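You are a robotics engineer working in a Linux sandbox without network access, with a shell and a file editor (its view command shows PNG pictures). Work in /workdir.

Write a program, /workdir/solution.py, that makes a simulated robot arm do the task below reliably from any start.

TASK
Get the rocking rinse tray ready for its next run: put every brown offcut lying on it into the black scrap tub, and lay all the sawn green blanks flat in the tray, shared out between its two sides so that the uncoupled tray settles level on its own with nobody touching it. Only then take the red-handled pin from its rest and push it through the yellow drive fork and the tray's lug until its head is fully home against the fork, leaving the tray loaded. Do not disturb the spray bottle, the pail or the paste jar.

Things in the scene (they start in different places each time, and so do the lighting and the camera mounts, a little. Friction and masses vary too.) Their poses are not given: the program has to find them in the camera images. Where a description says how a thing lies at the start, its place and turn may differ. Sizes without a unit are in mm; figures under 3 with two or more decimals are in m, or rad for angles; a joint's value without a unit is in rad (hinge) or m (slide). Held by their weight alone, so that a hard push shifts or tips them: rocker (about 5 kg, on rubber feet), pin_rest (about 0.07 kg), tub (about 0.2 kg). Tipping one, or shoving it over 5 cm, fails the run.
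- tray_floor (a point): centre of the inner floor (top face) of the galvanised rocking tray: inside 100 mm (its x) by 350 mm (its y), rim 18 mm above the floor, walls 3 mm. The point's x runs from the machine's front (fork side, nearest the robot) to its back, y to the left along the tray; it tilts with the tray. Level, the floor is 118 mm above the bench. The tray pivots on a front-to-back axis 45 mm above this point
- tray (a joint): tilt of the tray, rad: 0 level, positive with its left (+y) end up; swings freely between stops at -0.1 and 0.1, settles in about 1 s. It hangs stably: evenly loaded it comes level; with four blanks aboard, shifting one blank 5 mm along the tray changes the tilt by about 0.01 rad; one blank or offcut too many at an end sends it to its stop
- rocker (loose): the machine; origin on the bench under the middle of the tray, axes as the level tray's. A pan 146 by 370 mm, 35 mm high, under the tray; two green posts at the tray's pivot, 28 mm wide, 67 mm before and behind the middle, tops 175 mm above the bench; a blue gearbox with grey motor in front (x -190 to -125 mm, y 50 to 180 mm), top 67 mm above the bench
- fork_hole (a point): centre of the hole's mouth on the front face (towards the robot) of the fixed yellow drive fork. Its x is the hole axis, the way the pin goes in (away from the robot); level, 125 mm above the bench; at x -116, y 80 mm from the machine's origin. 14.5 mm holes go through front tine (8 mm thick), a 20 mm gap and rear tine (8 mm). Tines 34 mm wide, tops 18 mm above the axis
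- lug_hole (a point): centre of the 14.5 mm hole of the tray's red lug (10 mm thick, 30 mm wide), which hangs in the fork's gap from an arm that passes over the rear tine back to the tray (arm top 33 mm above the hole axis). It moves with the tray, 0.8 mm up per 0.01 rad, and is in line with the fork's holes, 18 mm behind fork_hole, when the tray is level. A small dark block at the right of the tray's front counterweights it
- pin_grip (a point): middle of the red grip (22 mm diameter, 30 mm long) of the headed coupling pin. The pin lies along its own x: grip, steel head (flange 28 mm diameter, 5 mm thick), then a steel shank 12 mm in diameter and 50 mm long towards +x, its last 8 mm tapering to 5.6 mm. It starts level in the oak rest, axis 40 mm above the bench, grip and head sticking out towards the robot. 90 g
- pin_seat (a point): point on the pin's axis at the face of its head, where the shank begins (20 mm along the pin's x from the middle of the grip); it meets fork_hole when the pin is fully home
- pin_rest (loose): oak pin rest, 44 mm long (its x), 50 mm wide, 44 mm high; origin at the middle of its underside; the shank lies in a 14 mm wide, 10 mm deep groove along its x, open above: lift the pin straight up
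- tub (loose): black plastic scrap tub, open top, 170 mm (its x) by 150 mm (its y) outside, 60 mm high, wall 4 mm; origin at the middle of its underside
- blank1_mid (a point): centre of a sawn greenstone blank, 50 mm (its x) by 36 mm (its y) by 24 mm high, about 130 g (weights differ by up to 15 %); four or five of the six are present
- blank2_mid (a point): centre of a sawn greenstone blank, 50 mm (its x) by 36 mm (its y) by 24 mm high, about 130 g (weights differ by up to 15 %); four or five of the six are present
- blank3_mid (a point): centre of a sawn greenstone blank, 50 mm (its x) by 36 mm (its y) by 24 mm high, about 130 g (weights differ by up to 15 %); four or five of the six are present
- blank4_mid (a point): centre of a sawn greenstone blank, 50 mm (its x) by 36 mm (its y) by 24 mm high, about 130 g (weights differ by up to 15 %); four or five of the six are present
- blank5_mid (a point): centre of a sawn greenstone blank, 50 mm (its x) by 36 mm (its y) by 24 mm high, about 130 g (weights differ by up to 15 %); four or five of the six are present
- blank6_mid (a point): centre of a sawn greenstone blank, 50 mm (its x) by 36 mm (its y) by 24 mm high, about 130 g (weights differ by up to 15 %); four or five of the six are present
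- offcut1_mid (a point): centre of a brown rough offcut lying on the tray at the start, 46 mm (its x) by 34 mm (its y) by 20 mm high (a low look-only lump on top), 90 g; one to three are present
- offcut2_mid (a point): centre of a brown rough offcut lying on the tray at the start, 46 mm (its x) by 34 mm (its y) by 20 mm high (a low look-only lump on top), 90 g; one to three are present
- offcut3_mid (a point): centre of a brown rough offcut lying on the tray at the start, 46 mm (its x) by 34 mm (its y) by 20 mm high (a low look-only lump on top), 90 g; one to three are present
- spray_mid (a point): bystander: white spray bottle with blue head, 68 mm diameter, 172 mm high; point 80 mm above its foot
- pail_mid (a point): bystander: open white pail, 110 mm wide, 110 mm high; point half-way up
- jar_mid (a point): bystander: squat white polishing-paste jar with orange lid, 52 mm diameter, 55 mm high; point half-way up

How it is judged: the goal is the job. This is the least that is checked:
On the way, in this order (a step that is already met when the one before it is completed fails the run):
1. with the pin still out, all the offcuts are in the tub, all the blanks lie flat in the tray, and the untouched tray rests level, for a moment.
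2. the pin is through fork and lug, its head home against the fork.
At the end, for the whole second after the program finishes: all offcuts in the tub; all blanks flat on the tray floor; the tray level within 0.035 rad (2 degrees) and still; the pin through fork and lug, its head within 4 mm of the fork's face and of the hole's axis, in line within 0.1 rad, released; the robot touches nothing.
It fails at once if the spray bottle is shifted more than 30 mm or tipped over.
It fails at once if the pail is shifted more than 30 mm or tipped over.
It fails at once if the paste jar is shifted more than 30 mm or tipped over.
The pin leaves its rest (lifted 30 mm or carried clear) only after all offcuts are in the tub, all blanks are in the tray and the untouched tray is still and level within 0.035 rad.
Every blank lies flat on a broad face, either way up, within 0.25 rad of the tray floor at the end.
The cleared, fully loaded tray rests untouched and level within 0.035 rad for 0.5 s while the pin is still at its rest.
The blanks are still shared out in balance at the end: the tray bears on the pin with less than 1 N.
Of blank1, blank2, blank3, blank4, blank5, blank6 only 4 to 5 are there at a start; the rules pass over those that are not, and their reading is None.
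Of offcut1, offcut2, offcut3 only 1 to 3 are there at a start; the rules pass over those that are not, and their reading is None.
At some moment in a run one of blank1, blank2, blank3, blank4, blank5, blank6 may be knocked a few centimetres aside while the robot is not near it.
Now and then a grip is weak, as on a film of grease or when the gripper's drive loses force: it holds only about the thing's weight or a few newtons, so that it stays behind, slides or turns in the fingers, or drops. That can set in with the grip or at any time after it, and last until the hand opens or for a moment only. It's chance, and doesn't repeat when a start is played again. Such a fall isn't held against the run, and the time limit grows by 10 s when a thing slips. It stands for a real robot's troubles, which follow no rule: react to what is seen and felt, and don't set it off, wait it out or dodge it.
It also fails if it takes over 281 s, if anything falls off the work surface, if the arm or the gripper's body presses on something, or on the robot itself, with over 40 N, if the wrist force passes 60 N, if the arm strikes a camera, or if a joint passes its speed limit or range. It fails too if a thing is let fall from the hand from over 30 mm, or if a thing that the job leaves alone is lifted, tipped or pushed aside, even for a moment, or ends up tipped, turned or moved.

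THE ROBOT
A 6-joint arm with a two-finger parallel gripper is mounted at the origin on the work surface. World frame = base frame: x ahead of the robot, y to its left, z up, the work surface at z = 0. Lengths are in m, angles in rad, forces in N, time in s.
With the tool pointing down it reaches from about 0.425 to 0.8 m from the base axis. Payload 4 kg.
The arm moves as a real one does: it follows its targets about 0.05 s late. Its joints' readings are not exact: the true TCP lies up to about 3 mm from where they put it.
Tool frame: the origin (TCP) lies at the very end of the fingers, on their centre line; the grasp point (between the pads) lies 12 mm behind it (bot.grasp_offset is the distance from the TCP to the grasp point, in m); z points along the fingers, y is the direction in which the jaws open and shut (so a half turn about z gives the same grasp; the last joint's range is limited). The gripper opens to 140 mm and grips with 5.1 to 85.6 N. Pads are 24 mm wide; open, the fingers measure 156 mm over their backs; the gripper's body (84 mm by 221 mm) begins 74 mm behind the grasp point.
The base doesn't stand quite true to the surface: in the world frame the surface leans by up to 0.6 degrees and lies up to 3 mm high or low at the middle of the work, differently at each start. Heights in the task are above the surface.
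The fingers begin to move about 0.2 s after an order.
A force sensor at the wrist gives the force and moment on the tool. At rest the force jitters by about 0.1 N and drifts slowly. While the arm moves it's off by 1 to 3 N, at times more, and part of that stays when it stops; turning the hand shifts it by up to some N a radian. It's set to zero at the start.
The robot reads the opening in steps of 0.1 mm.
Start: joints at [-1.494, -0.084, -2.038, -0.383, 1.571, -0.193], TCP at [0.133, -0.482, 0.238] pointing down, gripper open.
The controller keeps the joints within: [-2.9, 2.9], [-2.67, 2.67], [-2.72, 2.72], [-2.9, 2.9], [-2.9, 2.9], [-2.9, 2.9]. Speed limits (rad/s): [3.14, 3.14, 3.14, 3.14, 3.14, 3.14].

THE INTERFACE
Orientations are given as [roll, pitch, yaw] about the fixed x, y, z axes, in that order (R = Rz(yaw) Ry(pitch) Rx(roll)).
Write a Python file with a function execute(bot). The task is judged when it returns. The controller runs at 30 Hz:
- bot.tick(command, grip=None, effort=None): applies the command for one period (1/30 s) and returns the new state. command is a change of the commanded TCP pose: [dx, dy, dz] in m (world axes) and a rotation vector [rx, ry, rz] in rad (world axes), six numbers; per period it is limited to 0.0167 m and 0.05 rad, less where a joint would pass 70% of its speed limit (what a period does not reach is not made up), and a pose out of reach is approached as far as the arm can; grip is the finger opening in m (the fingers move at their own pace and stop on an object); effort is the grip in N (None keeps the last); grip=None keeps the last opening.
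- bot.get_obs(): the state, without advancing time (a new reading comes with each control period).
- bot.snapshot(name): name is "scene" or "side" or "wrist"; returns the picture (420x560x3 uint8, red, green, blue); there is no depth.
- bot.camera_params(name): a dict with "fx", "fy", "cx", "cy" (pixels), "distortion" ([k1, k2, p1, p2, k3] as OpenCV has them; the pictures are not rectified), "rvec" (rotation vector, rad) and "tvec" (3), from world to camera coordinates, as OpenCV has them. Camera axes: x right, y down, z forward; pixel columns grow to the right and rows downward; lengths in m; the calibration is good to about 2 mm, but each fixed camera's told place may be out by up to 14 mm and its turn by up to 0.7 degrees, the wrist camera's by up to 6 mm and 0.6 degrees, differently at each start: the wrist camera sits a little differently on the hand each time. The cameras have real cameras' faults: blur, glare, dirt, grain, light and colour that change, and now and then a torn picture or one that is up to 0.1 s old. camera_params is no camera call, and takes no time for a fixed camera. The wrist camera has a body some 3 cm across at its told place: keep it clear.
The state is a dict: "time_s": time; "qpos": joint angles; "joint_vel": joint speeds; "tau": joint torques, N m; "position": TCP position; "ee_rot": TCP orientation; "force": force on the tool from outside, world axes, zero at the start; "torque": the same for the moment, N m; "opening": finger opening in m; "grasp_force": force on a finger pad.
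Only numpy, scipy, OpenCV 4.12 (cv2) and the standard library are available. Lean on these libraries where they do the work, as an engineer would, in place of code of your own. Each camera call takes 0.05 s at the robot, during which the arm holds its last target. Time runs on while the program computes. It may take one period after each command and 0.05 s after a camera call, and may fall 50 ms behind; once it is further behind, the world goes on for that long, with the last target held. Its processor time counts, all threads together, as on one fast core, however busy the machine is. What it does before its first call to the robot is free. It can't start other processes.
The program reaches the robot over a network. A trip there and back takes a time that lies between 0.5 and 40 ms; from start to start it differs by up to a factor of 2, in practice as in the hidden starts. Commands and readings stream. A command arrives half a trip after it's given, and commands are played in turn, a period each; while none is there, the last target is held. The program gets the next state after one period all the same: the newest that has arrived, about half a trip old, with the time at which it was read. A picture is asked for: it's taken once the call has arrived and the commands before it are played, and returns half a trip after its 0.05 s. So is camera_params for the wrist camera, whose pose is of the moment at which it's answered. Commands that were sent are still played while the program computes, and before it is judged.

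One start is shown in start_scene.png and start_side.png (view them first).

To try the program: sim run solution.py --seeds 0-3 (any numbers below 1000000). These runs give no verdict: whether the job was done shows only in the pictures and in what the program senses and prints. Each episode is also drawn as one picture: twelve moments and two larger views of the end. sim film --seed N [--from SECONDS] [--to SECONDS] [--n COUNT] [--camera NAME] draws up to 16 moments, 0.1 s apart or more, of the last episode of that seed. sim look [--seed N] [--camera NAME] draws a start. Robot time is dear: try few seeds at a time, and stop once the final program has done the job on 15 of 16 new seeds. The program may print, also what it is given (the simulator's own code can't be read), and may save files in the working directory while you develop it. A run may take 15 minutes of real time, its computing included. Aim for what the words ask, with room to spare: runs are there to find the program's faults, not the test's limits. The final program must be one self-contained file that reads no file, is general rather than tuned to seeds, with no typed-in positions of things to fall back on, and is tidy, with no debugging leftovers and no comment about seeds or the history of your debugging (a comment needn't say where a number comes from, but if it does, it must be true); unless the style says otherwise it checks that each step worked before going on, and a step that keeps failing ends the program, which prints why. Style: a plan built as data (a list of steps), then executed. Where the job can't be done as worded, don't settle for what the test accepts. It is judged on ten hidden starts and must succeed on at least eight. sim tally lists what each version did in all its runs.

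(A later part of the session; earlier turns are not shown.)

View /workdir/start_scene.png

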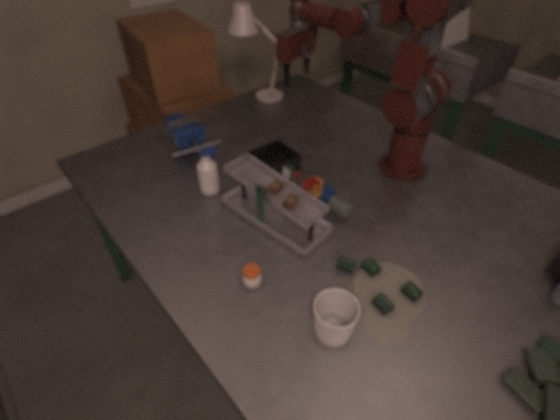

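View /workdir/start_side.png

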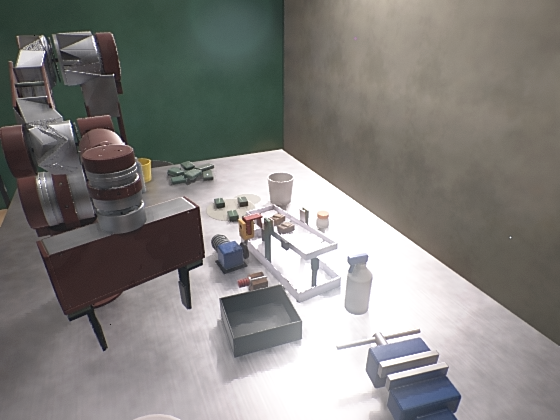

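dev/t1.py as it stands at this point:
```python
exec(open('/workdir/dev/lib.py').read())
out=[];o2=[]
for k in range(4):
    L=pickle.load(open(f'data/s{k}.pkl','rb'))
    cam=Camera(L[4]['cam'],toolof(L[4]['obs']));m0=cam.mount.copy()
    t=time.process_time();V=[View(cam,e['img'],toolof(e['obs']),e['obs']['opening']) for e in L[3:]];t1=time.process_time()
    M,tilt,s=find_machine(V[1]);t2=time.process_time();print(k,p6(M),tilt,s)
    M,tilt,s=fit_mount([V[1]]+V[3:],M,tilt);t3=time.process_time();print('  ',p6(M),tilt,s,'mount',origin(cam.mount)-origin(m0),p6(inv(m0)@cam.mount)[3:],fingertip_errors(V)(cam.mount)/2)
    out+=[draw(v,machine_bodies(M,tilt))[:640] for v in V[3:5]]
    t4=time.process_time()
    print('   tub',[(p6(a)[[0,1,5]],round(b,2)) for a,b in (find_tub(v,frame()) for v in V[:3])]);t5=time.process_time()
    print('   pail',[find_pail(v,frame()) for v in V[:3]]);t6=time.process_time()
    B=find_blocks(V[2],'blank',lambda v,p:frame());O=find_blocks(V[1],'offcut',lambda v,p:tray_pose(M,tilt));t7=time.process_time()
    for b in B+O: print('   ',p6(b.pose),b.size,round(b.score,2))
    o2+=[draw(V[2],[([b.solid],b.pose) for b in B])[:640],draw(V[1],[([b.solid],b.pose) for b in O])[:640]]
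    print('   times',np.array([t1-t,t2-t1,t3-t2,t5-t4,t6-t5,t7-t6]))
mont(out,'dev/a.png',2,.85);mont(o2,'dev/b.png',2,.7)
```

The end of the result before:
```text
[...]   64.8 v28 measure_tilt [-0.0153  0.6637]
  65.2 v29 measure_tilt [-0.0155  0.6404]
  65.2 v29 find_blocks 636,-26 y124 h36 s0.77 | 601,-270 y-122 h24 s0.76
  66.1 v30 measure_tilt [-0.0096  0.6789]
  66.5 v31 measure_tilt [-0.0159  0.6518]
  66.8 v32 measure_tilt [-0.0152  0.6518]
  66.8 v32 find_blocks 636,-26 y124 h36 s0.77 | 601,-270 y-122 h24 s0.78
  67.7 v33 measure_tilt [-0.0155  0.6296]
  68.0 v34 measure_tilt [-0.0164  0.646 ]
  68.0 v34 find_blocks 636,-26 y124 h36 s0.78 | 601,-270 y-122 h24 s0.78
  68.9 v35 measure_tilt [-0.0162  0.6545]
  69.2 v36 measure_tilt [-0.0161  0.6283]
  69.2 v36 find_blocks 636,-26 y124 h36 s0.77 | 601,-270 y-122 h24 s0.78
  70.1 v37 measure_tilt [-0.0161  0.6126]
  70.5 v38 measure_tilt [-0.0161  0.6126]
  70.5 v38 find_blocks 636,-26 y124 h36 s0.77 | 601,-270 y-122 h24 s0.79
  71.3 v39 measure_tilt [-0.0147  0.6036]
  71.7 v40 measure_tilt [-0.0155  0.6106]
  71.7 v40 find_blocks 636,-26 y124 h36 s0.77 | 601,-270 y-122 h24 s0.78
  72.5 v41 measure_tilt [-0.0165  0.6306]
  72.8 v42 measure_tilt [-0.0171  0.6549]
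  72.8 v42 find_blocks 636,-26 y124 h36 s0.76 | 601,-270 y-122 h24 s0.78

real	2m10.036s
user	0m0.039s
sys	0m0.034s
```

```bash
cd /workdir; cat >> dev/lib.py <<'E'
def load(tag,cal=True):
    L=pickle.load(open(f'/workdir/data/r{tag}.pkl','rb'));cam=Camera(L['cam'],L['tool0']);L['m0']=cam.mount.copy()
    if cal: cam.mount=L['mount']
    L['camera']=cam;L['T']=np.array(L['ticks'])
    L['v']=lambda i:View(cam,L['views'][i]['img'],L['views'][i]['tool'],L['views'][i]['opening'])
    return L
def ticks(L,a,b,k=1):
    for r in L['T'][(L['T'][:,0]>=a)&(L['T'][:,0]<=b)][::k]: print(f"{r[0]:.2f}",(r[1:4]*1e3).round(1),((r[4:7]-r[1:4])*1e3).round(1),r[7:10].round(1),round(r[10]*1e3,1),round(r[11],1))
E
python3 - <<'E'
exec(open('/workdir/dev/lib.py').read())
L=load(0);ticks(L,16.9,20.5,3);ticks(L,22.,23.5,2)
M=L['machine']
o=[draw(L['v'](i),machine_bodies(M,-.016))[:680] for i in (2,3,4,5)]+[draw(L['v'](i),[(TUB,L['tub'])])[:680] for i in (12,14)]
for i,sup in ((27,M),(29,tray_pose(M,-.015))):
    v=L['v'](i);o.append(draw(v,[([b.solid],b.pose) for b in find_blocks(v,'blank',lambda *a:sup)])[:680])
mont(o,'dev/a.png',2,.75)
E
sim film --seed 0 --from 21.5 --to 24 --n 6 --camera side
```

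View /workdir/dev/a.png

```text
16.94 [ 557.7 -115.3  273.1] [ 0.1 -0.1  0.2] [-2.6 -0.8 -0.1] 140.0 0.0
17.21 [ 561.2 -116.2  270.4] [-3.1  0.7  3.1] [-3.7 -0.8 -0.7] 140.0 0.0
17.31 [ 575.5 -119.9  259.2] [-7.9  1.8 11.4] [-5.2 -0.5  2. ] 140.0 0.0
17.41 [ 596.1 -125.3  242.9] [-11.1   2.3  12.2] [-3.5 -0.6 -0.9] 127.8 0.0
17.51 [ 616.3 -130.6  227.1] [-10.7   2.    8.2] [-1.8  0.  -2.3] 106.8 0.0
17.61 [ 629.3 -134.   216.9] [-6.7  0.8  1.7] [-0.4  0.3 -1.8] 84.6 0.0
17.71 [ 631.7 -134.6  207.9] [-0.7 -0.9  2.1] [-2.2 -1.5 -0.6] 62.6 0.0
17.81 [ 631.7 -134.6  196.7] [ 1.5 -1.2  7.5] [-2.1 -1.4  2.1] 55.1 0.0
17.91 [ 631.7 -134.6  195. ] [-1.3 -0.2 -2.2] [-2.7  0.  -3.3] 54.1 0.0
18.01 [ 631.7 -134.6  195. ] [-0.2 -0.3 -0.3] [-2.9 -0.5  0.7] 54.0 0.0
18.11 [ 631.7 -134.6  195. ] [ 0.5 -0.4  0.9] [-2.6 -0.9 -0. ] 54.0 0.0
18.21 [ 632.  -134.9  192. ] [ 0.2 -0.1  3.8] [-3.2 -1.1 -0.5] 54.0 0.0
18.31 [ 631.9 -134.8  176.4] [ 2.9 -0.8 15.5] [-1.6 -1.4  4.4] 54.0 0.0
18.41 [ 631.8 -134.6  158.5] [ 0.9 -0.2 11.5] [-3.2 -1.   1. ] 54.0 0.0
18.51 [ 631.7 -134.6  150.7] [-1.8  0.7 -0.2] [-3.  -0.6 -2.8] 54.0 0.0
18.61 [ 631.7 -134.6  150.7] [-1.6  0.6 -2.9] [-3.3 -0.  -1.3] 54.0 0.0
18.71 [ 631.7 -134.6  150.7] [ 0.9 -0.1  1.3] [-2.  -0.8  1.1] 54.0 0.0
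18.81 [ 632.5 -134.7  152. ] [-0.3  0.1 -0.5] [-2.3 -0.6 -0.2] 54.0 0.0
18.91 [ 632.4 -134.7  149.3] [ 0.1 -0.   2.6] [-2.3 -1.1  0.6] 54.0 0.0
19.01 [ 632.3 -134.7  145.3] [0.1 0.  2.8] [-2.6 -1.8 -0.3] 54.0 0.0
19.11 [ 632.2 -134.7  141.3] [-1.2  0.5  0.4] [-3.  -1.5 -0.2] 54.0 0.0
19.21 [ 632.1 -134.7  137.3] [-0.9  0.4  0.5] [-2.9 -1.   0.6] 54.0 0.0
19.31 [ 632.  -134.6  133.3] [-0.8  0.4  0.6] [-3.  -1.2  0.1] 54.0 0.0
19.41 [ 631.9 -134.6  129.3] [-0.9  0.5  0.5] [-2.7 -1.2 -0.4] 54.0 0.0
19.51 [ 631.8 -134.6  125.3] [-0.9  0.5  0.5] [-2.2 -1.3  0.4] 54.0 0.0
19.61 [ 631.7 -134.6  122.7] [-0.8  0.4 -0.7] [-6.7  2.4 10.3] 54.0 7.7
19.71 [ 631.7 -134.6  122.7] [-0.5  0.4 -0.7] [-8.3  1.7  8.3] 54.0 3.9
19.81 [ 631.7 -134.6  122.7] [-0.4  0.3 -0.7] [-4.3 -1.2  5.6] 52.4 2.7
19.91 [ 631.7 -134.6  122.7] [-0.4 -0.4 -0.7] [-2.2 -1.3  3.5] 35.2 1.8
20.01 [ 631.7 -134.6  122.7] [-0.4 -0.4 -0.7] [-2.5 -2.   3.3] 33.8 41.1
20.11 [ 631.7 -134.6  130.6] [-1.1  0.1 -8.6] [ 1.5 -3.2  1.3] 33.8 40.7
20.21 [ 631.7 -134.6  151.8] [ -6.    2.7 -22.8] [-4.4 -0.3 -4.7] 33.8 40.0
20.31 [ 631.7 -134.6  178.9] [ -3.8   1.5 -21.5] [-1.7 -0.  -2. ] 33.8 40.0
20.41 [ 631.7 -134.6  202.5] [ -1.7   1.2 -14.5] [-2.4  0.2  0.5] 33.8 40.0
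22.01 [ 582.1 -419.9  214. ] [-1.9  5.1 -3.9] [-1.7 -3.5 -0.5] 33.8 40.0
22.07 [ 581.5 -423.4  206.6] [-1.7  3.1  3. ] [-1.8 -5.2  1.4] 33.8 40.0
22.14 [ 581.2 -424.8  192.6] [-0.7  0.3 12. ] [-0.6 -4.3  2.4] 33.8 40.0
22.21 [ 581.2 -424.8  173.3] [-0.3 -1.1 17.6] [-1.2 -5.2  1.2] 33.8 40.0
22.27 [ 581.2 -424.8  150.1] [-0.6 -0.  19. ] [-2.1 -4.1  1.5] 33.8 40.0
22.34 [ 581.2 -424.8  125.1] [-1.3  0.8 18.6] [-1.4 -2.6 -0.8] 33.8 40.0
22.41 [ 581.2 -424.8  100.3] [-2.1  0.9 16.9] [-2.9 -4.3 -1.4] 33.8 40.0
22.48 [ 581.2 -424.8   77.8] [-2.6  1.7 13.4] [-2.5 -4.5 -2.2] 33.8 40.0
22.54 [ 581.2 -424.8   59.5] [-3.2  2.5  8.2] [-2.  -2.7 -3. ] 33.8 40.0
22.61 [ 581.2 -424.8   46.9] [-3.9  2.8  2.1] [-23.4  -9.5  13.5] 33.8 40.0
22.68 [ 581.2 -424.8   59.5] [ -5.4   3.4 -21.4] [ 0.2 -7.4 -5.7] 33.8 40.0
22.74 [ 581.2 -424.8   77.8] [ -9.8   7.8 -35.7] [-5.9 -2.5 -9.7] 33.8 40.0
22.81 [ 581.2 -424.8  100.3] [ -4.9   4.4 -29.8] [-1.8 -4.4 -2.5] 33.8 40.0
22.88 [ 581.2 -424.8  112.6] [ -1.7   0.9 -11.5] [-0.  -1.9 -0.7] 33.8 40.0
22.94 [ 581.2 -424.8  112.6] [ 3.8 -3.8 11.2] [-0.6 -4.1 12.4] 33.8 40.0
23.01 [ 581.2 -424.8  109.9] [ 2.6 -2.4  9.6] [-2.4 -2.9  2.1] 33.8 40.0
23.07 [ 580.8 -424.8  111.9] [-2.3  1.8 -6.2] [-3.9 -4.2 -3.3] 33.8 40.0
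23.14 [ 580.8 -424.8  111.9] [-4.7  3.4 -9.8] [-4.9 -1.9 -5.2] 33.8 40.0
23.21 [ 580.8 -424.8  111.9] [-1.7  1.4 -3.8] [-1.9 -3.2  0.7] 33.8 40.0
23.27 [ 580.8 -424.8  111.9] [-0.4 -0.  -0.8] [-1.4 -4.1  0.5] 33.8 40.0
23.34 [ 580.8 -424.8  111.9] [-0.9  0.1 -1.5] [-1.5 -4.  -0.4] 38.6 0.0
23.41 [ 580.8 -424.8  111.9] [-0.7  0.3 -1.5] [-1.7 -3.8 -0.2] 41.1 0.0
23.48 [ 580.8 -424.8  111.9] [-0.5  0.  -0.9] [-1.4 -4.4  0.5] 41.6 0.0
picture: /workdir/pics/part_0_0.png
```

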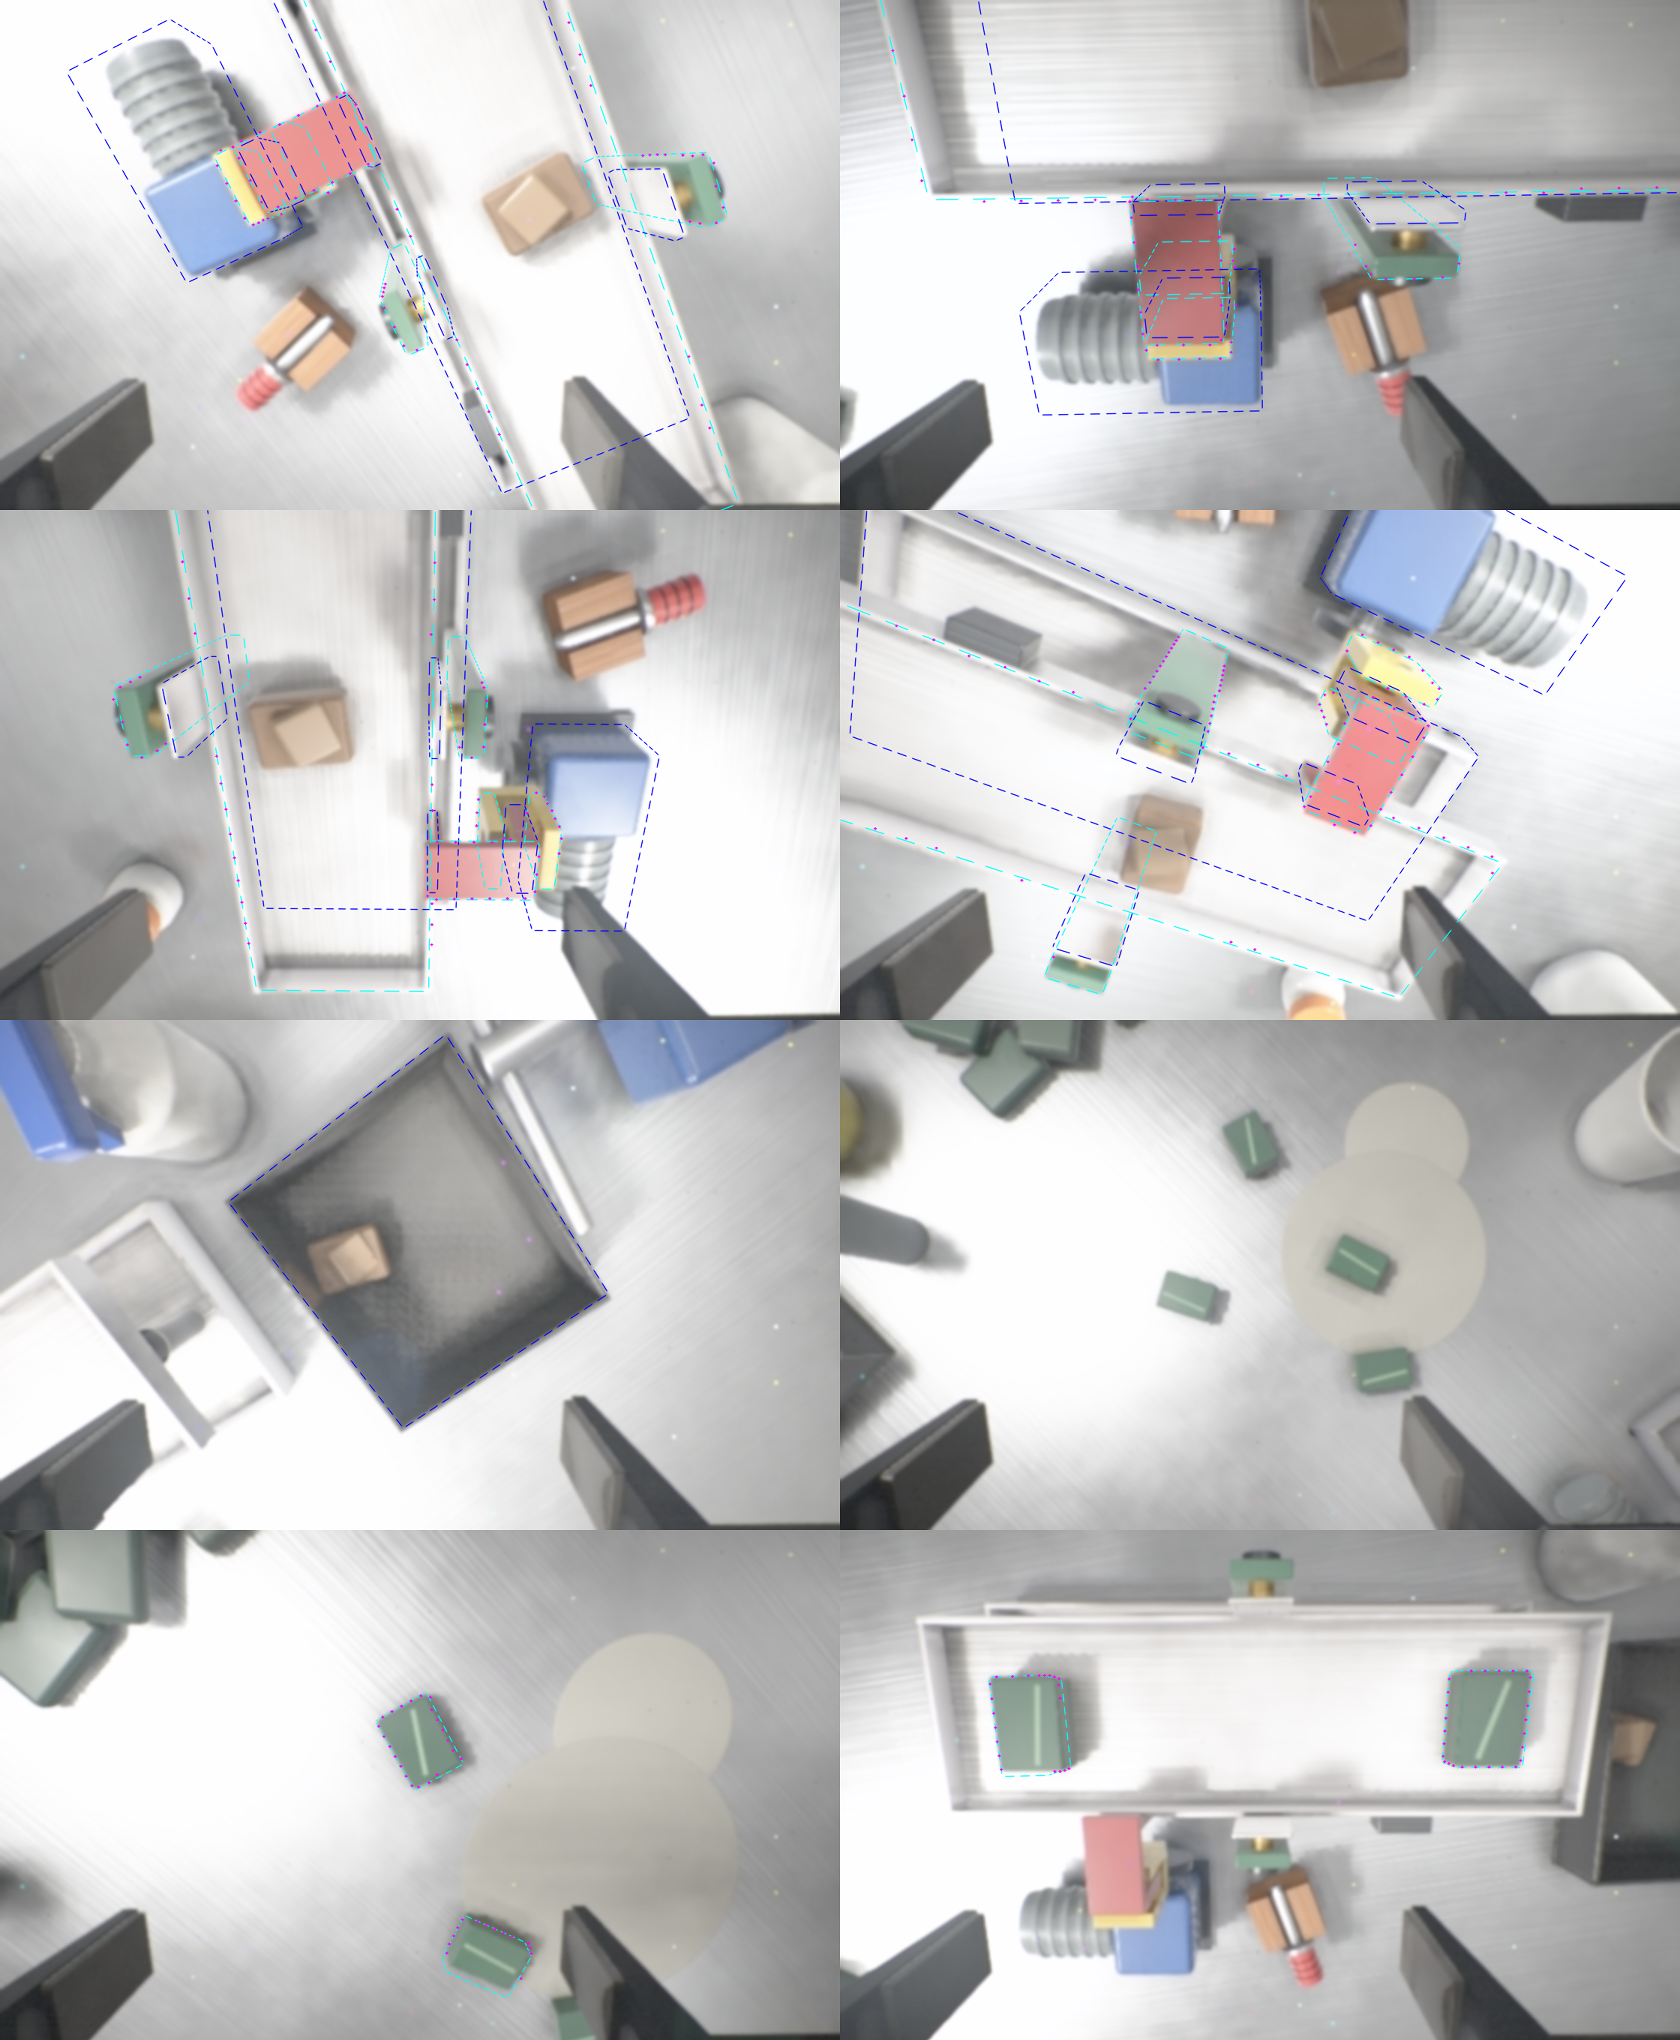

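View /workdir/pics/part_0_0.png

```bash
cd /workdir; python3 - <<'E'
exec(open('/workdir/dev/lib.py').read())
L=load(0);print(origin(L['mount'])-origin(L['m0']),p6(inv(L['m0'])@L['mount']))
T=L['T']
for t in (19.6,22.6): print(T[np.abs(T[:,0]-t).argmin()][12:])
ticks(L,37.5,40,3);ticks(L,42.,44.7,3);ticks(L,61,63.6,3)
for i in range(7): print(p6(L['views'][i]['tool']),L['views'][i]['opening'])
E
```

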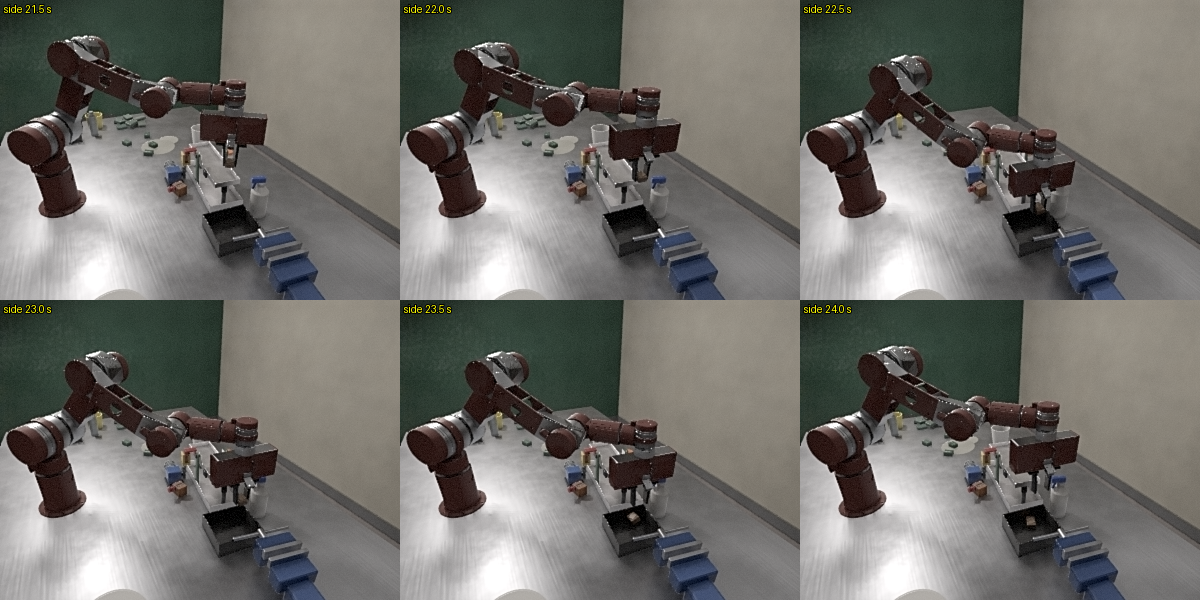

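```text
[ 0.004  -0.0014  0.004 ] [-0.0014 -0.005   0.0029  0.0027  0.0038  0.006 ]
[-0.3523  0.5441 -1.6648 -0.6258  1.5559 -0.2757  0.2382  0.8899 -0.0554]
[-0.7646  0.8631 -1.3798 -0.6613  1.5689 -2.2448 -0.3685 -1.2263 -0.8118]
37.52 [357.4 432.7  14.9] [-1.5 -1.3  0. ] [-2.9 -2.9 -0.3] 70.0 0.0
37.62 [357.4 432.7  12.3] [-1.4 -1.2 -1.1] [-3.3 -2.5 -0.1] 70.0 0.0
37.73 [357.4 432.7  12.3] [-1.9 -1.8 -2.9] [-2.9 -2.9 -0.5] 70.0 0.0
37.83 [357.4 432.7  12.3] [-1.2 -1.3 -2. ] [-2.7 -2.1 -0.1] 68.4 0.0
37.92 [357.4 432.7  12.3] [-1.2 -1.1 -1.9] [-2.6 -2.5  0.4] 51.2 0.0
38.02 [357.4 432.7  12.3] [-1.1 -1.3 -1.8] [-2.9 -2.1 -0.2] 49.8 40.0
38.12 [357.4 432.7  20.4] [-1.8 -2.  -9.4] [-2.8 -2.4 -2.2] 49.8 40.0
38.23 [357.4 432.7  43.4] [ -3.5  -3.5 -20. ] [-4.7 -2.5 -3.6] 49.8 40.0
38.33 [357.4 432.7  77.7] [ -2.8  -3.  -24.5] [-1.  -1.9 -1.3] 49.8 40.0
38.42 [357.4 432.7 117.8] [ -2.8  -2.6 -25.8] [-3.7 -4.  -0.2] 49.8 40.0
38.52 [357.4 432.7 157.1] [ -1.9  -1.9 -22.5] [-2.9 -3.3  0.5] 49.8 40.0
38.62 [357.4 432.6 189.5] [ -1.2  -1.2 -16. ] [-3.1 -2.6 -1.4] 49.8 40.0
38.73 [359.6 429.  209.8] [-2.8  2.3 -7.5] [-3.3 -0.3  0.1] 49.8 40.0
38.83 [365.1 419.9 215. ] [-4.5  5.8  1.4] [-3.5 -0.5  1.7] 49.8 40.0
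38.92 [373.8 405.5 215. ] [-6.9  8.1  0.5] [-2.3 -2.  -0.3] 49.8 40.0
39.02 [385.5 386.2 215. ] [-9.6  9.6 -2.3] [-2.2 -1.6 -3.2] 49.8 40.0
39.12 [399.8 362.5 215. ] [-10.8  12.1  -1.9] [-4.3 -1.2 -2. ] 49.8 40.0
39.23 [416.5 334.9 215. ] [-12.   14.1  -1.8] [-5.6  0.6 -2.2] 49.8 40.0
39.33 [435.2 304.  215. ] [-12.9  15.8  -1.6] [-4.1 -0.5 -2.2] 49.8 40.0
39.42 [455.3 270.7 215. ] [-13.4  17.1  -1.4] [-4.7 -3.3 -0.2] 49.8 40.0
39.52 [476.5 235.7 215. ] [-14.   17.7  -1.2] [-3.2 -3.  -1.7] 49.8 40.0
39.62 [498.2 199.9 215. ] [-14.2  18.1  -1. ] [ 0.9 -1.2 -0.7] 49.8 40.0
39.73 [519.8 164.1 215. ] [-14.1  17.9  -1. ] [-0.9 -4.   0.3] 49.8 40.0
39.83 [540.9 129.3 215. ] [-13.7  17.2  -1.1] [-4.7 -5.3 -2.6] 49.8 40.0
39.92 [560.9  96.1 215. ] [-13.1  16.1  -1.3] [-1.7 -4.4 -0.4] 49.8 40.0
42.02 [636.9 -30.2 123.4] [-1.4  0.6 -2. ] [-2.1 -4.  -2.4] 49.8 40.0
42.12 [636.7 -31.1 121.2] [-0.1  0.   0.8] [-1.2 -5.1  0.1] 49.8 40.0
42.23 [636.6 -31.9 118.9] [-0.4  1.1  0.2] [-0.4 -3.2 -0.2] 49.8 40.0
42.33 [636.4 -32.7 116.7] [-0.5  0.9 -0. ] [-1.2 -4.5 -0.1] 49.8 40.0
42.42 [635.9 -32.3 115.1] [ 0.4 -0.1 -0. ] [-2.1 -4.   2.8] 49.8 40.0
42.52 [635.9 -32.3 115.1] [ 0.8  1.1 -0.2] [-2.3 -2.3  6.5] 49.8 40.0
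42.62 [635.9 -32.3 115.1] [ 0.7  1.  -0.1] [-1.  -3.4  5.4] 49.8 40.0
42.73 [635.9 -32.3 115.1] [-1.6  0.7 -2.8] [-1.9 -4.4 -0.5] 56.2 0.0
42.83 [635.9 -32.3 116.1] [-1.4  0.6 -3.3] [-0.5 -3.6  0.6] 57.6 0.0
42.92 [635.9 -32.3 128.9] [ -4.1   0.7 -15. ] [-2.2 -4.1 -3.9] 57.8 0.0
43.02 [635.9 -32.3 152.2] [ -4.3   0.8 -20.2] [-1.5 -3.3 -1.1] 57.8 0.0
43.12 [635.9 -32.3 176.6] [ -1.8   0.3 -15.5] [-2.8 -2.1  0.1] 57.8 0.0
43.23 [635.9 -32.3 192.4] [-0.3  0.2 -6.6] [-1.9 -4.3  3.4] 57.8 0.0
43.33 [635.9 -32.3 195.9] [ 0.8 -0.1  1.6] [-1.3 -4.3  3.5] 57.8 0.0
43.42 [635.9 -32.3 206.4] [ -3.4   0.5 -12.1] [-1.8 -4.4 -3.4] 57.8 0.0
43.52 [635.8 -32.5 215. ] [-3.   0.8 -9.2] [-1.4 -3.7  0.5] 59.4 0.0
43.62 [634.5 -33.8 216. ] [1.4 1.1 0.7] [-0.7 -3.5  3.6] 76.6 0.0
43.73 [632.1 -36.4 217.9] [-0.6  2.  -4.8] [-1.9 -3.1 -1.4] 98.4 0.0
43.83 [628.6 -40.1 220.6] [ 0.1  2.6 -5.4] [-1.1 -3.3  0.7] 120.7 0.0
43.92 [624.1 -45.  224. ] [ 1.   3.  -5.2] [-1.6 -4.   0.5] 137.0 0.0
44.02 [618.7 -50.7 228.1] [ 1.3  3.5 -5.6] [-1.4 -3.5  0.6] 139.6 0.0
44.12 [612.7 -57.2 232.7] [ 1.7  3.8 -5.7] [-2.1 -2.2  1. ] 140.0 0.0
44.23 [606.1 -64.2 237.7] [ 2.   4.  -5.7] [-0.2 -2.6  0.8] 140.0 0.0
44.33 [599.3 -71.6 242.9] [ 2.1  4.1 -5.6] [-3.5 -2.8 -0.6] 140.0 0.0
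44.42 [592.3 -79.  248.1] [ 2.1  4.  -5.4] [-3.6 -0.5 -0.3] 140.0 0.0
44.52 [585.6 -86.2 253.3] [ 2.   3.8 -5.2] [-0.5 -1.1 -0. ] 140.0 0.0
44.62 [579.1 -93.1 258.2] [ 1.8  3.5 -4.9] [-1.1 -3.7  0.8] 140.0 0.0
61.00 [ 601.7 -268.3  172.2] [-0.7 -1.1 10.1] [-1.8 -2.  -1.2] 35.9 39.8
61.10 [ 601.7 -268.3  160.2] [-3.1  0.1 -0.6] [-1.9 -0.5 -3.7] 35.9 39.8
61.20 [ 601.7 -268.3  159.4] [-3.8  0.5 -7.5] [-3.  -0.3 -4.7] 35.9 39.8
61.30 [ 601.7 -268.3  159.4] [-0.7 -1.1 -1.8] [-1.7 -0.8 -0.2] 35.9 39.8
61.40 [ 601.2 -269.7  158.5] [-0.2  0.  -0.3] [-3.1 -0.8 -0.8] 35.9 39.8
61.50 [ 601.2 -269.8  157.2] [-0.1  0.2  1. ] [-2.2 -1.2 -0.9] 35.9 39.8
61.60 [ 601.2 -269.9  153.4] [ 0.8 -0.4  4.2] [-1.8 -1.4  0.1] 35.9 39.8
61.70 [ 601.2 -270.   149.6] [-0.4  0.4  1.6] [-2.1 -0.6 -2.6] 35.9 39.8
61.80 [ 601.1 -270.2  145.7] [-0.8  0.7  0.4] [-2.8 -0.7 -1.7] 35.9 39.8
61.90 [ 601.1 -270.3  141.9] [-0.5  0.6  0.8] [-2.1 -0.4 -0.6] 35.9 39.8
62.00 [ 601.1 -270.4  138.1] [-0.6  0.7  0.6] [-2.  -0.5 -1.5] 35.9 39.8
62.10 [ 601.1 -270.5  135.5] [-0.6  0.7 -0.8] [-4.1 -0.1  2. ] 35.9 39.8
62.20 [ 601.1 -270.3  134.7] [-1.1  0.6 -1.6] [-2.7 -0.8 -1.6] 35.9 39.8
62.30 [ 601.2 -269.7  132.4] [0.1 0.5 0.8] [-1.6 -0.3  1.9] 35.9 39.8
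62.40 [ 601.2 -269.   130.1] [-0.6 -0.2  0.4] [-1.9 -0.4  1.2] 35.9 39.8
62.50 [ 601.3 -268.4  127.7] [-1.  -0.1 -0.4] [-1.6 -0.2  0.9] 35.9 39.8
62.60 [ 601.4 -267.8  125.4] [-1.  -0.1 -0.3] [-2.1  0.6  0.3] 35.9 39.8
62.70 [ 601.4 -267.5  124.6] [-1.1 -0.2 -1.7] [-1.3 -0.4  0.3] 35.9 39.8
62.80 [ 601.4 -267.5  124.6] [-1.3 -0.2 -2. ] [-1.7 -1.1  0.2] 35.9 39.8
62.90 [ 601.4 -267.5  124.6] [-1.1 -0.2 -1.8] [-2.2 -0.8  0.3] 40.7 0.0
63.00 [ 601.4 -267.5  124.6] [-1.   0.1 -1.9] [-2.6 -0.2  0.2] 43.5 0.0
63.10 [ 601.4 -267.5  132.5] [-1.9  0.6 -9.7] [-2.2 -0.3 -0.9] 43.9 0.0
63.20 [ 601.4 -267.5  152.7] [ -3.9   1.9 -19.2] [-3.5 -0.3 -2.9] 43.9 0.0
63.30 [ 601.4 -267.5  176.1] [ -1.6   0.6 -15.5] [-0.4 -0.3 -1.7] 43.9 0.0
63.40 [ 601.4 -267.5  192.1] [ 0.1 -0.3 -6.5] [-2.2 -1.6  1. ] 43.9 0.0
63.50 [ 601.4 -267.5  195.9] [ 1.1 -0.8  2.2] [-2.  -0.3  3.6] 43.9 0.0
63.60 [ 601.4 -267.5  206.4] [ -2.6   1.3 -11.5] [-2.1 -1.3 -3.2] 43.9 0.0
[ 0.3987 -0.2861  0.361   3.1405 -0.2645 -0.6204] 0.13997400000000002
[ 0.5503 -0.0003  0.36   -3.1411 -0.2602 -0.0006] 0.13997400000000002
[ 0.5319 -0.1446  0.2303  3.1409 -0.0007  1.0066] 0.13997400000000002
[ 0.5171 -0.0596  0.1881  3.1413  0.1485 -0.1587] 0.13997400000000002
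[ 0.6035 -0.0945  0.2367  3.1406  0.2025 -1.7113] 0.13997400000000002
[ 0.5996 -0.1142  0.2218 -3.1395  0.2502 -2.8774] 0.13997400000000002
[ 0.5577 -0.1154  0.2733  3.141  -0.0011 -0.1482] 0.13997400000000002
```

```bash
cd /workdir; cat > dev/t2.py <<'E'
exec(open('/workdir/dev/lib.py').read())
L=load(0,False)
# dynamics: ARX fit z
T=L['T'];ok=np.ones(len(T),bool)
for ax in (0,1,2):
    u,y=T[:,1+ax],T[:,4+ax];rows=[i for i in range(8,len(T)) if T[i,0]-T[i-8,0]<.28 and abs(u[i]-u[i-8])>.005]
    A=np.array([[y[i-1]-u[i],y[i-2]-u[i],u[i-1]-u[i],u[i-2]-u[i],u[i-3]-u[i],u[i-4]-u[i]] for i in rows]);b=np.array([y[i]-u[i] for i in rows])
    c=np.linalg.lstsq(A,b,rcond=None)[0];s=np.log(np.roots([1,-c[0],-c[1]]).astype(complex))*30;print(c,s)
MACHINE[4]=box((-71.5,71.5),(-183.5,183.5),(0,35),'rim',14*MM)
for k in range(4):
    S=pickle.load(open(f'data/s{k}.pkl','rb'))
    cam=Camera(S[4]['cam'],toolof(S[4]['obs']));m0=cam.mount.copy();K0=cam.matrix.copy()
    V=[View(cam,e['img'],toolof(e['obs']),e['obs']['opening']) for e in S[3:]]
    if k==0: V+=[View(cam,e['img'],e['tool'],e['opening']) for e in L['views'][:7]]
    M0,t0,s=find_machine(V[1])
    for f in (.98,.99,1,1.01,1.02):
        cam.mount=m0.copy();cam.matrix=K0.copy();cam.matrix[0,0]*=f;cam.matrix[1,1]*=f
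        M,t,s=fit_mount(V,M0,t0);M,t,s=fit_mount(V,M,t)
        print(k,f,p6(M),round(t,4),round(s,3),origin(cam.mount)-origin(m0),p6(inv(m0)@cam.mount)[3:])
E
OPENBLAS_NUM_THREADS=1 python3 dev/t2.py
```

```text
[ 1.7583 -0.7677 -0.4514  1.187  -1.5949  0.6636] [-1.5116+0.j -6.4177+0.j]
[ 1.658  -0.6917 -0.3878  1.583  -2.114   0.8354] [-5.5286+2.4233j -5.5286-2.4233j]
[ 1.4677 -0.6391 -0.0308  0.415  -0.3091  0.0521] [-6.7148+12.2384j -6.7148-12.2384j]
0 0.98 [ 0.6185 -0.1473  0.0032  0.0069  0.0065 -0.1429] -0.0231 0.283 [ 0.0021 -0.0023  0.0073] [0.003  0.0077 0.0016]
0 0.99 [ 0.6183 -0.1472  0.0019  0.007   0.0083 -0.1437] -0.0189 0.293 [ 0.0037 -0.0021  0.0056] [0.0006 0.0072 0.0017]
0 1 [ 0.619  -0.1474  0.001   0.0064  0.0038 -0.1445] -0.0167 0.249 [ 0.0049 -0.0017  0.0039] [-0.0003  0.0053  0.0021]
0 1.01 [ 0.6189 -0.1474 -0.0002  0.0063  0.0046 -0.1447] -0.0151 0.246 [ 0.006  -0.0015  0.0021] [-0.0012  0.0043  0.0022]
0 1.02 [ 0.6187 -0.1474 -0.0016  0.0054  0.0073 -0.1448] -0.0119 0.252 [ 0.0072 -0.0013  0.0003] [-0.0023  0.0037  0.0028]
1 0.98 [ 0.6266 -0.0172  0.0019 -0.0064  0.0194  0.136 ] 0.0665 0.22 [0.0005 0.0052 0.0064] [ 0.0062 -0.0019  0.0005]
1 0.99 [ 0.6266 -0.0167  0.001  -0.0032  0.0192  0.1357] 0.0614 0.235 [0.0016 0.005  0.0045] [ 0.0051 -0.0008  0.0009]
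1 1 [ 0.6276 -0.0166 -0.0005 -0.0038  0.0131  0.1362] 0.0632 0.235 [0.0036 0.0049 0.0028] [ 0.0021 -0.0003  0.0002]
1 1.01 [ 0.627  -0.0163 -0.002  -0.0036  0.018   0.1388] 0.0612 0.225 [0.0048 0.0048 0.0011] [ 0.0005 -0.0002 -0.0023]
1 1.02 [ 0.6267 -0.0156 -0.0033  0.0001  0.0198  0.1402] 0.0571 0.218 [ 0.006   0.0045 -0.0006] [-0.0006  0.0008 -0.004 ]
2 0.98 [ 0.6647  0.0304  0.0043 -0.0105  0.0034 -0.126 ] -0.0874 0.206 [-0.0022  0.0016  0.0015] [ 0.0021 -0.0043  0.0026]
2 0.99 [ 0.6645  0.0298  0.0033 -0.0147  0.0048 -0.1256] -0.0875 0.201 [-0.0011  0.0014 -0.0004] [ 0.0012 -0.0033  0.0028]
2 1 [ 0.665   0.0307  0.0025 -0.0095  0.0049 -0.1266] -0.0981 0.196 [-0.0005  0.001  -0.0026] [ 0.0022 -0.0011  0.0031]
2 1.01 [ 0.6653  0.0278  0.0008 -0.0236  0.0038 -0.1279] -0.0875 0.205 [ 0.0002  0.0004 -0.0046] [0.0027 0.0018 0.0044]
2 1.02 [ 0.6648  0.0272 -0.001  -0.0284  0.0065 -0.1282] -0.0889 0.202 [ 0.0011  0.0006 -0.0064] [0.0017 0.0006 0.0039]
3 0.98 [ 0.7095  0.0023  0.002   0.0088 -0.0054 -0.0661] 0.0185 0.222 [-0.0053 -0.0012  0.0033] [ 0.0013  0.0012 -0.0056]
3 0.99 [ 0.7094  0.0028  0.0007  0.0086 -0.0024 -0.0649] 0.0157 0.225 [-0.0042 -0.0013  0.0014] [ 0.0004  0.0013 -0.006 ]
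3 1 [ 0.7089  0.0036 -0.0016  0.0087  0.0029 -0.0641] 0.0152 0.221 [-0.0022 -0.0009 -0.0001] [-0.0025 -0.0004 -0.0073]
3 1.01 [ 0.7084  0.0043 -0.004   0.0075  0.0091 -0.0628] 0.0146 0.218 [-0.0001 -0.0005 -0.0016] [-0.0058 -0.0024 -0.0087]
3 1.02 [ 0.708   0.0045 -0.0063  0.0057  0.0119 -0.0625] 0.014 0.209 [ 0.0015 -0.0003 -0.0032] [-0.0083 -0.0035 -0.0093]
```

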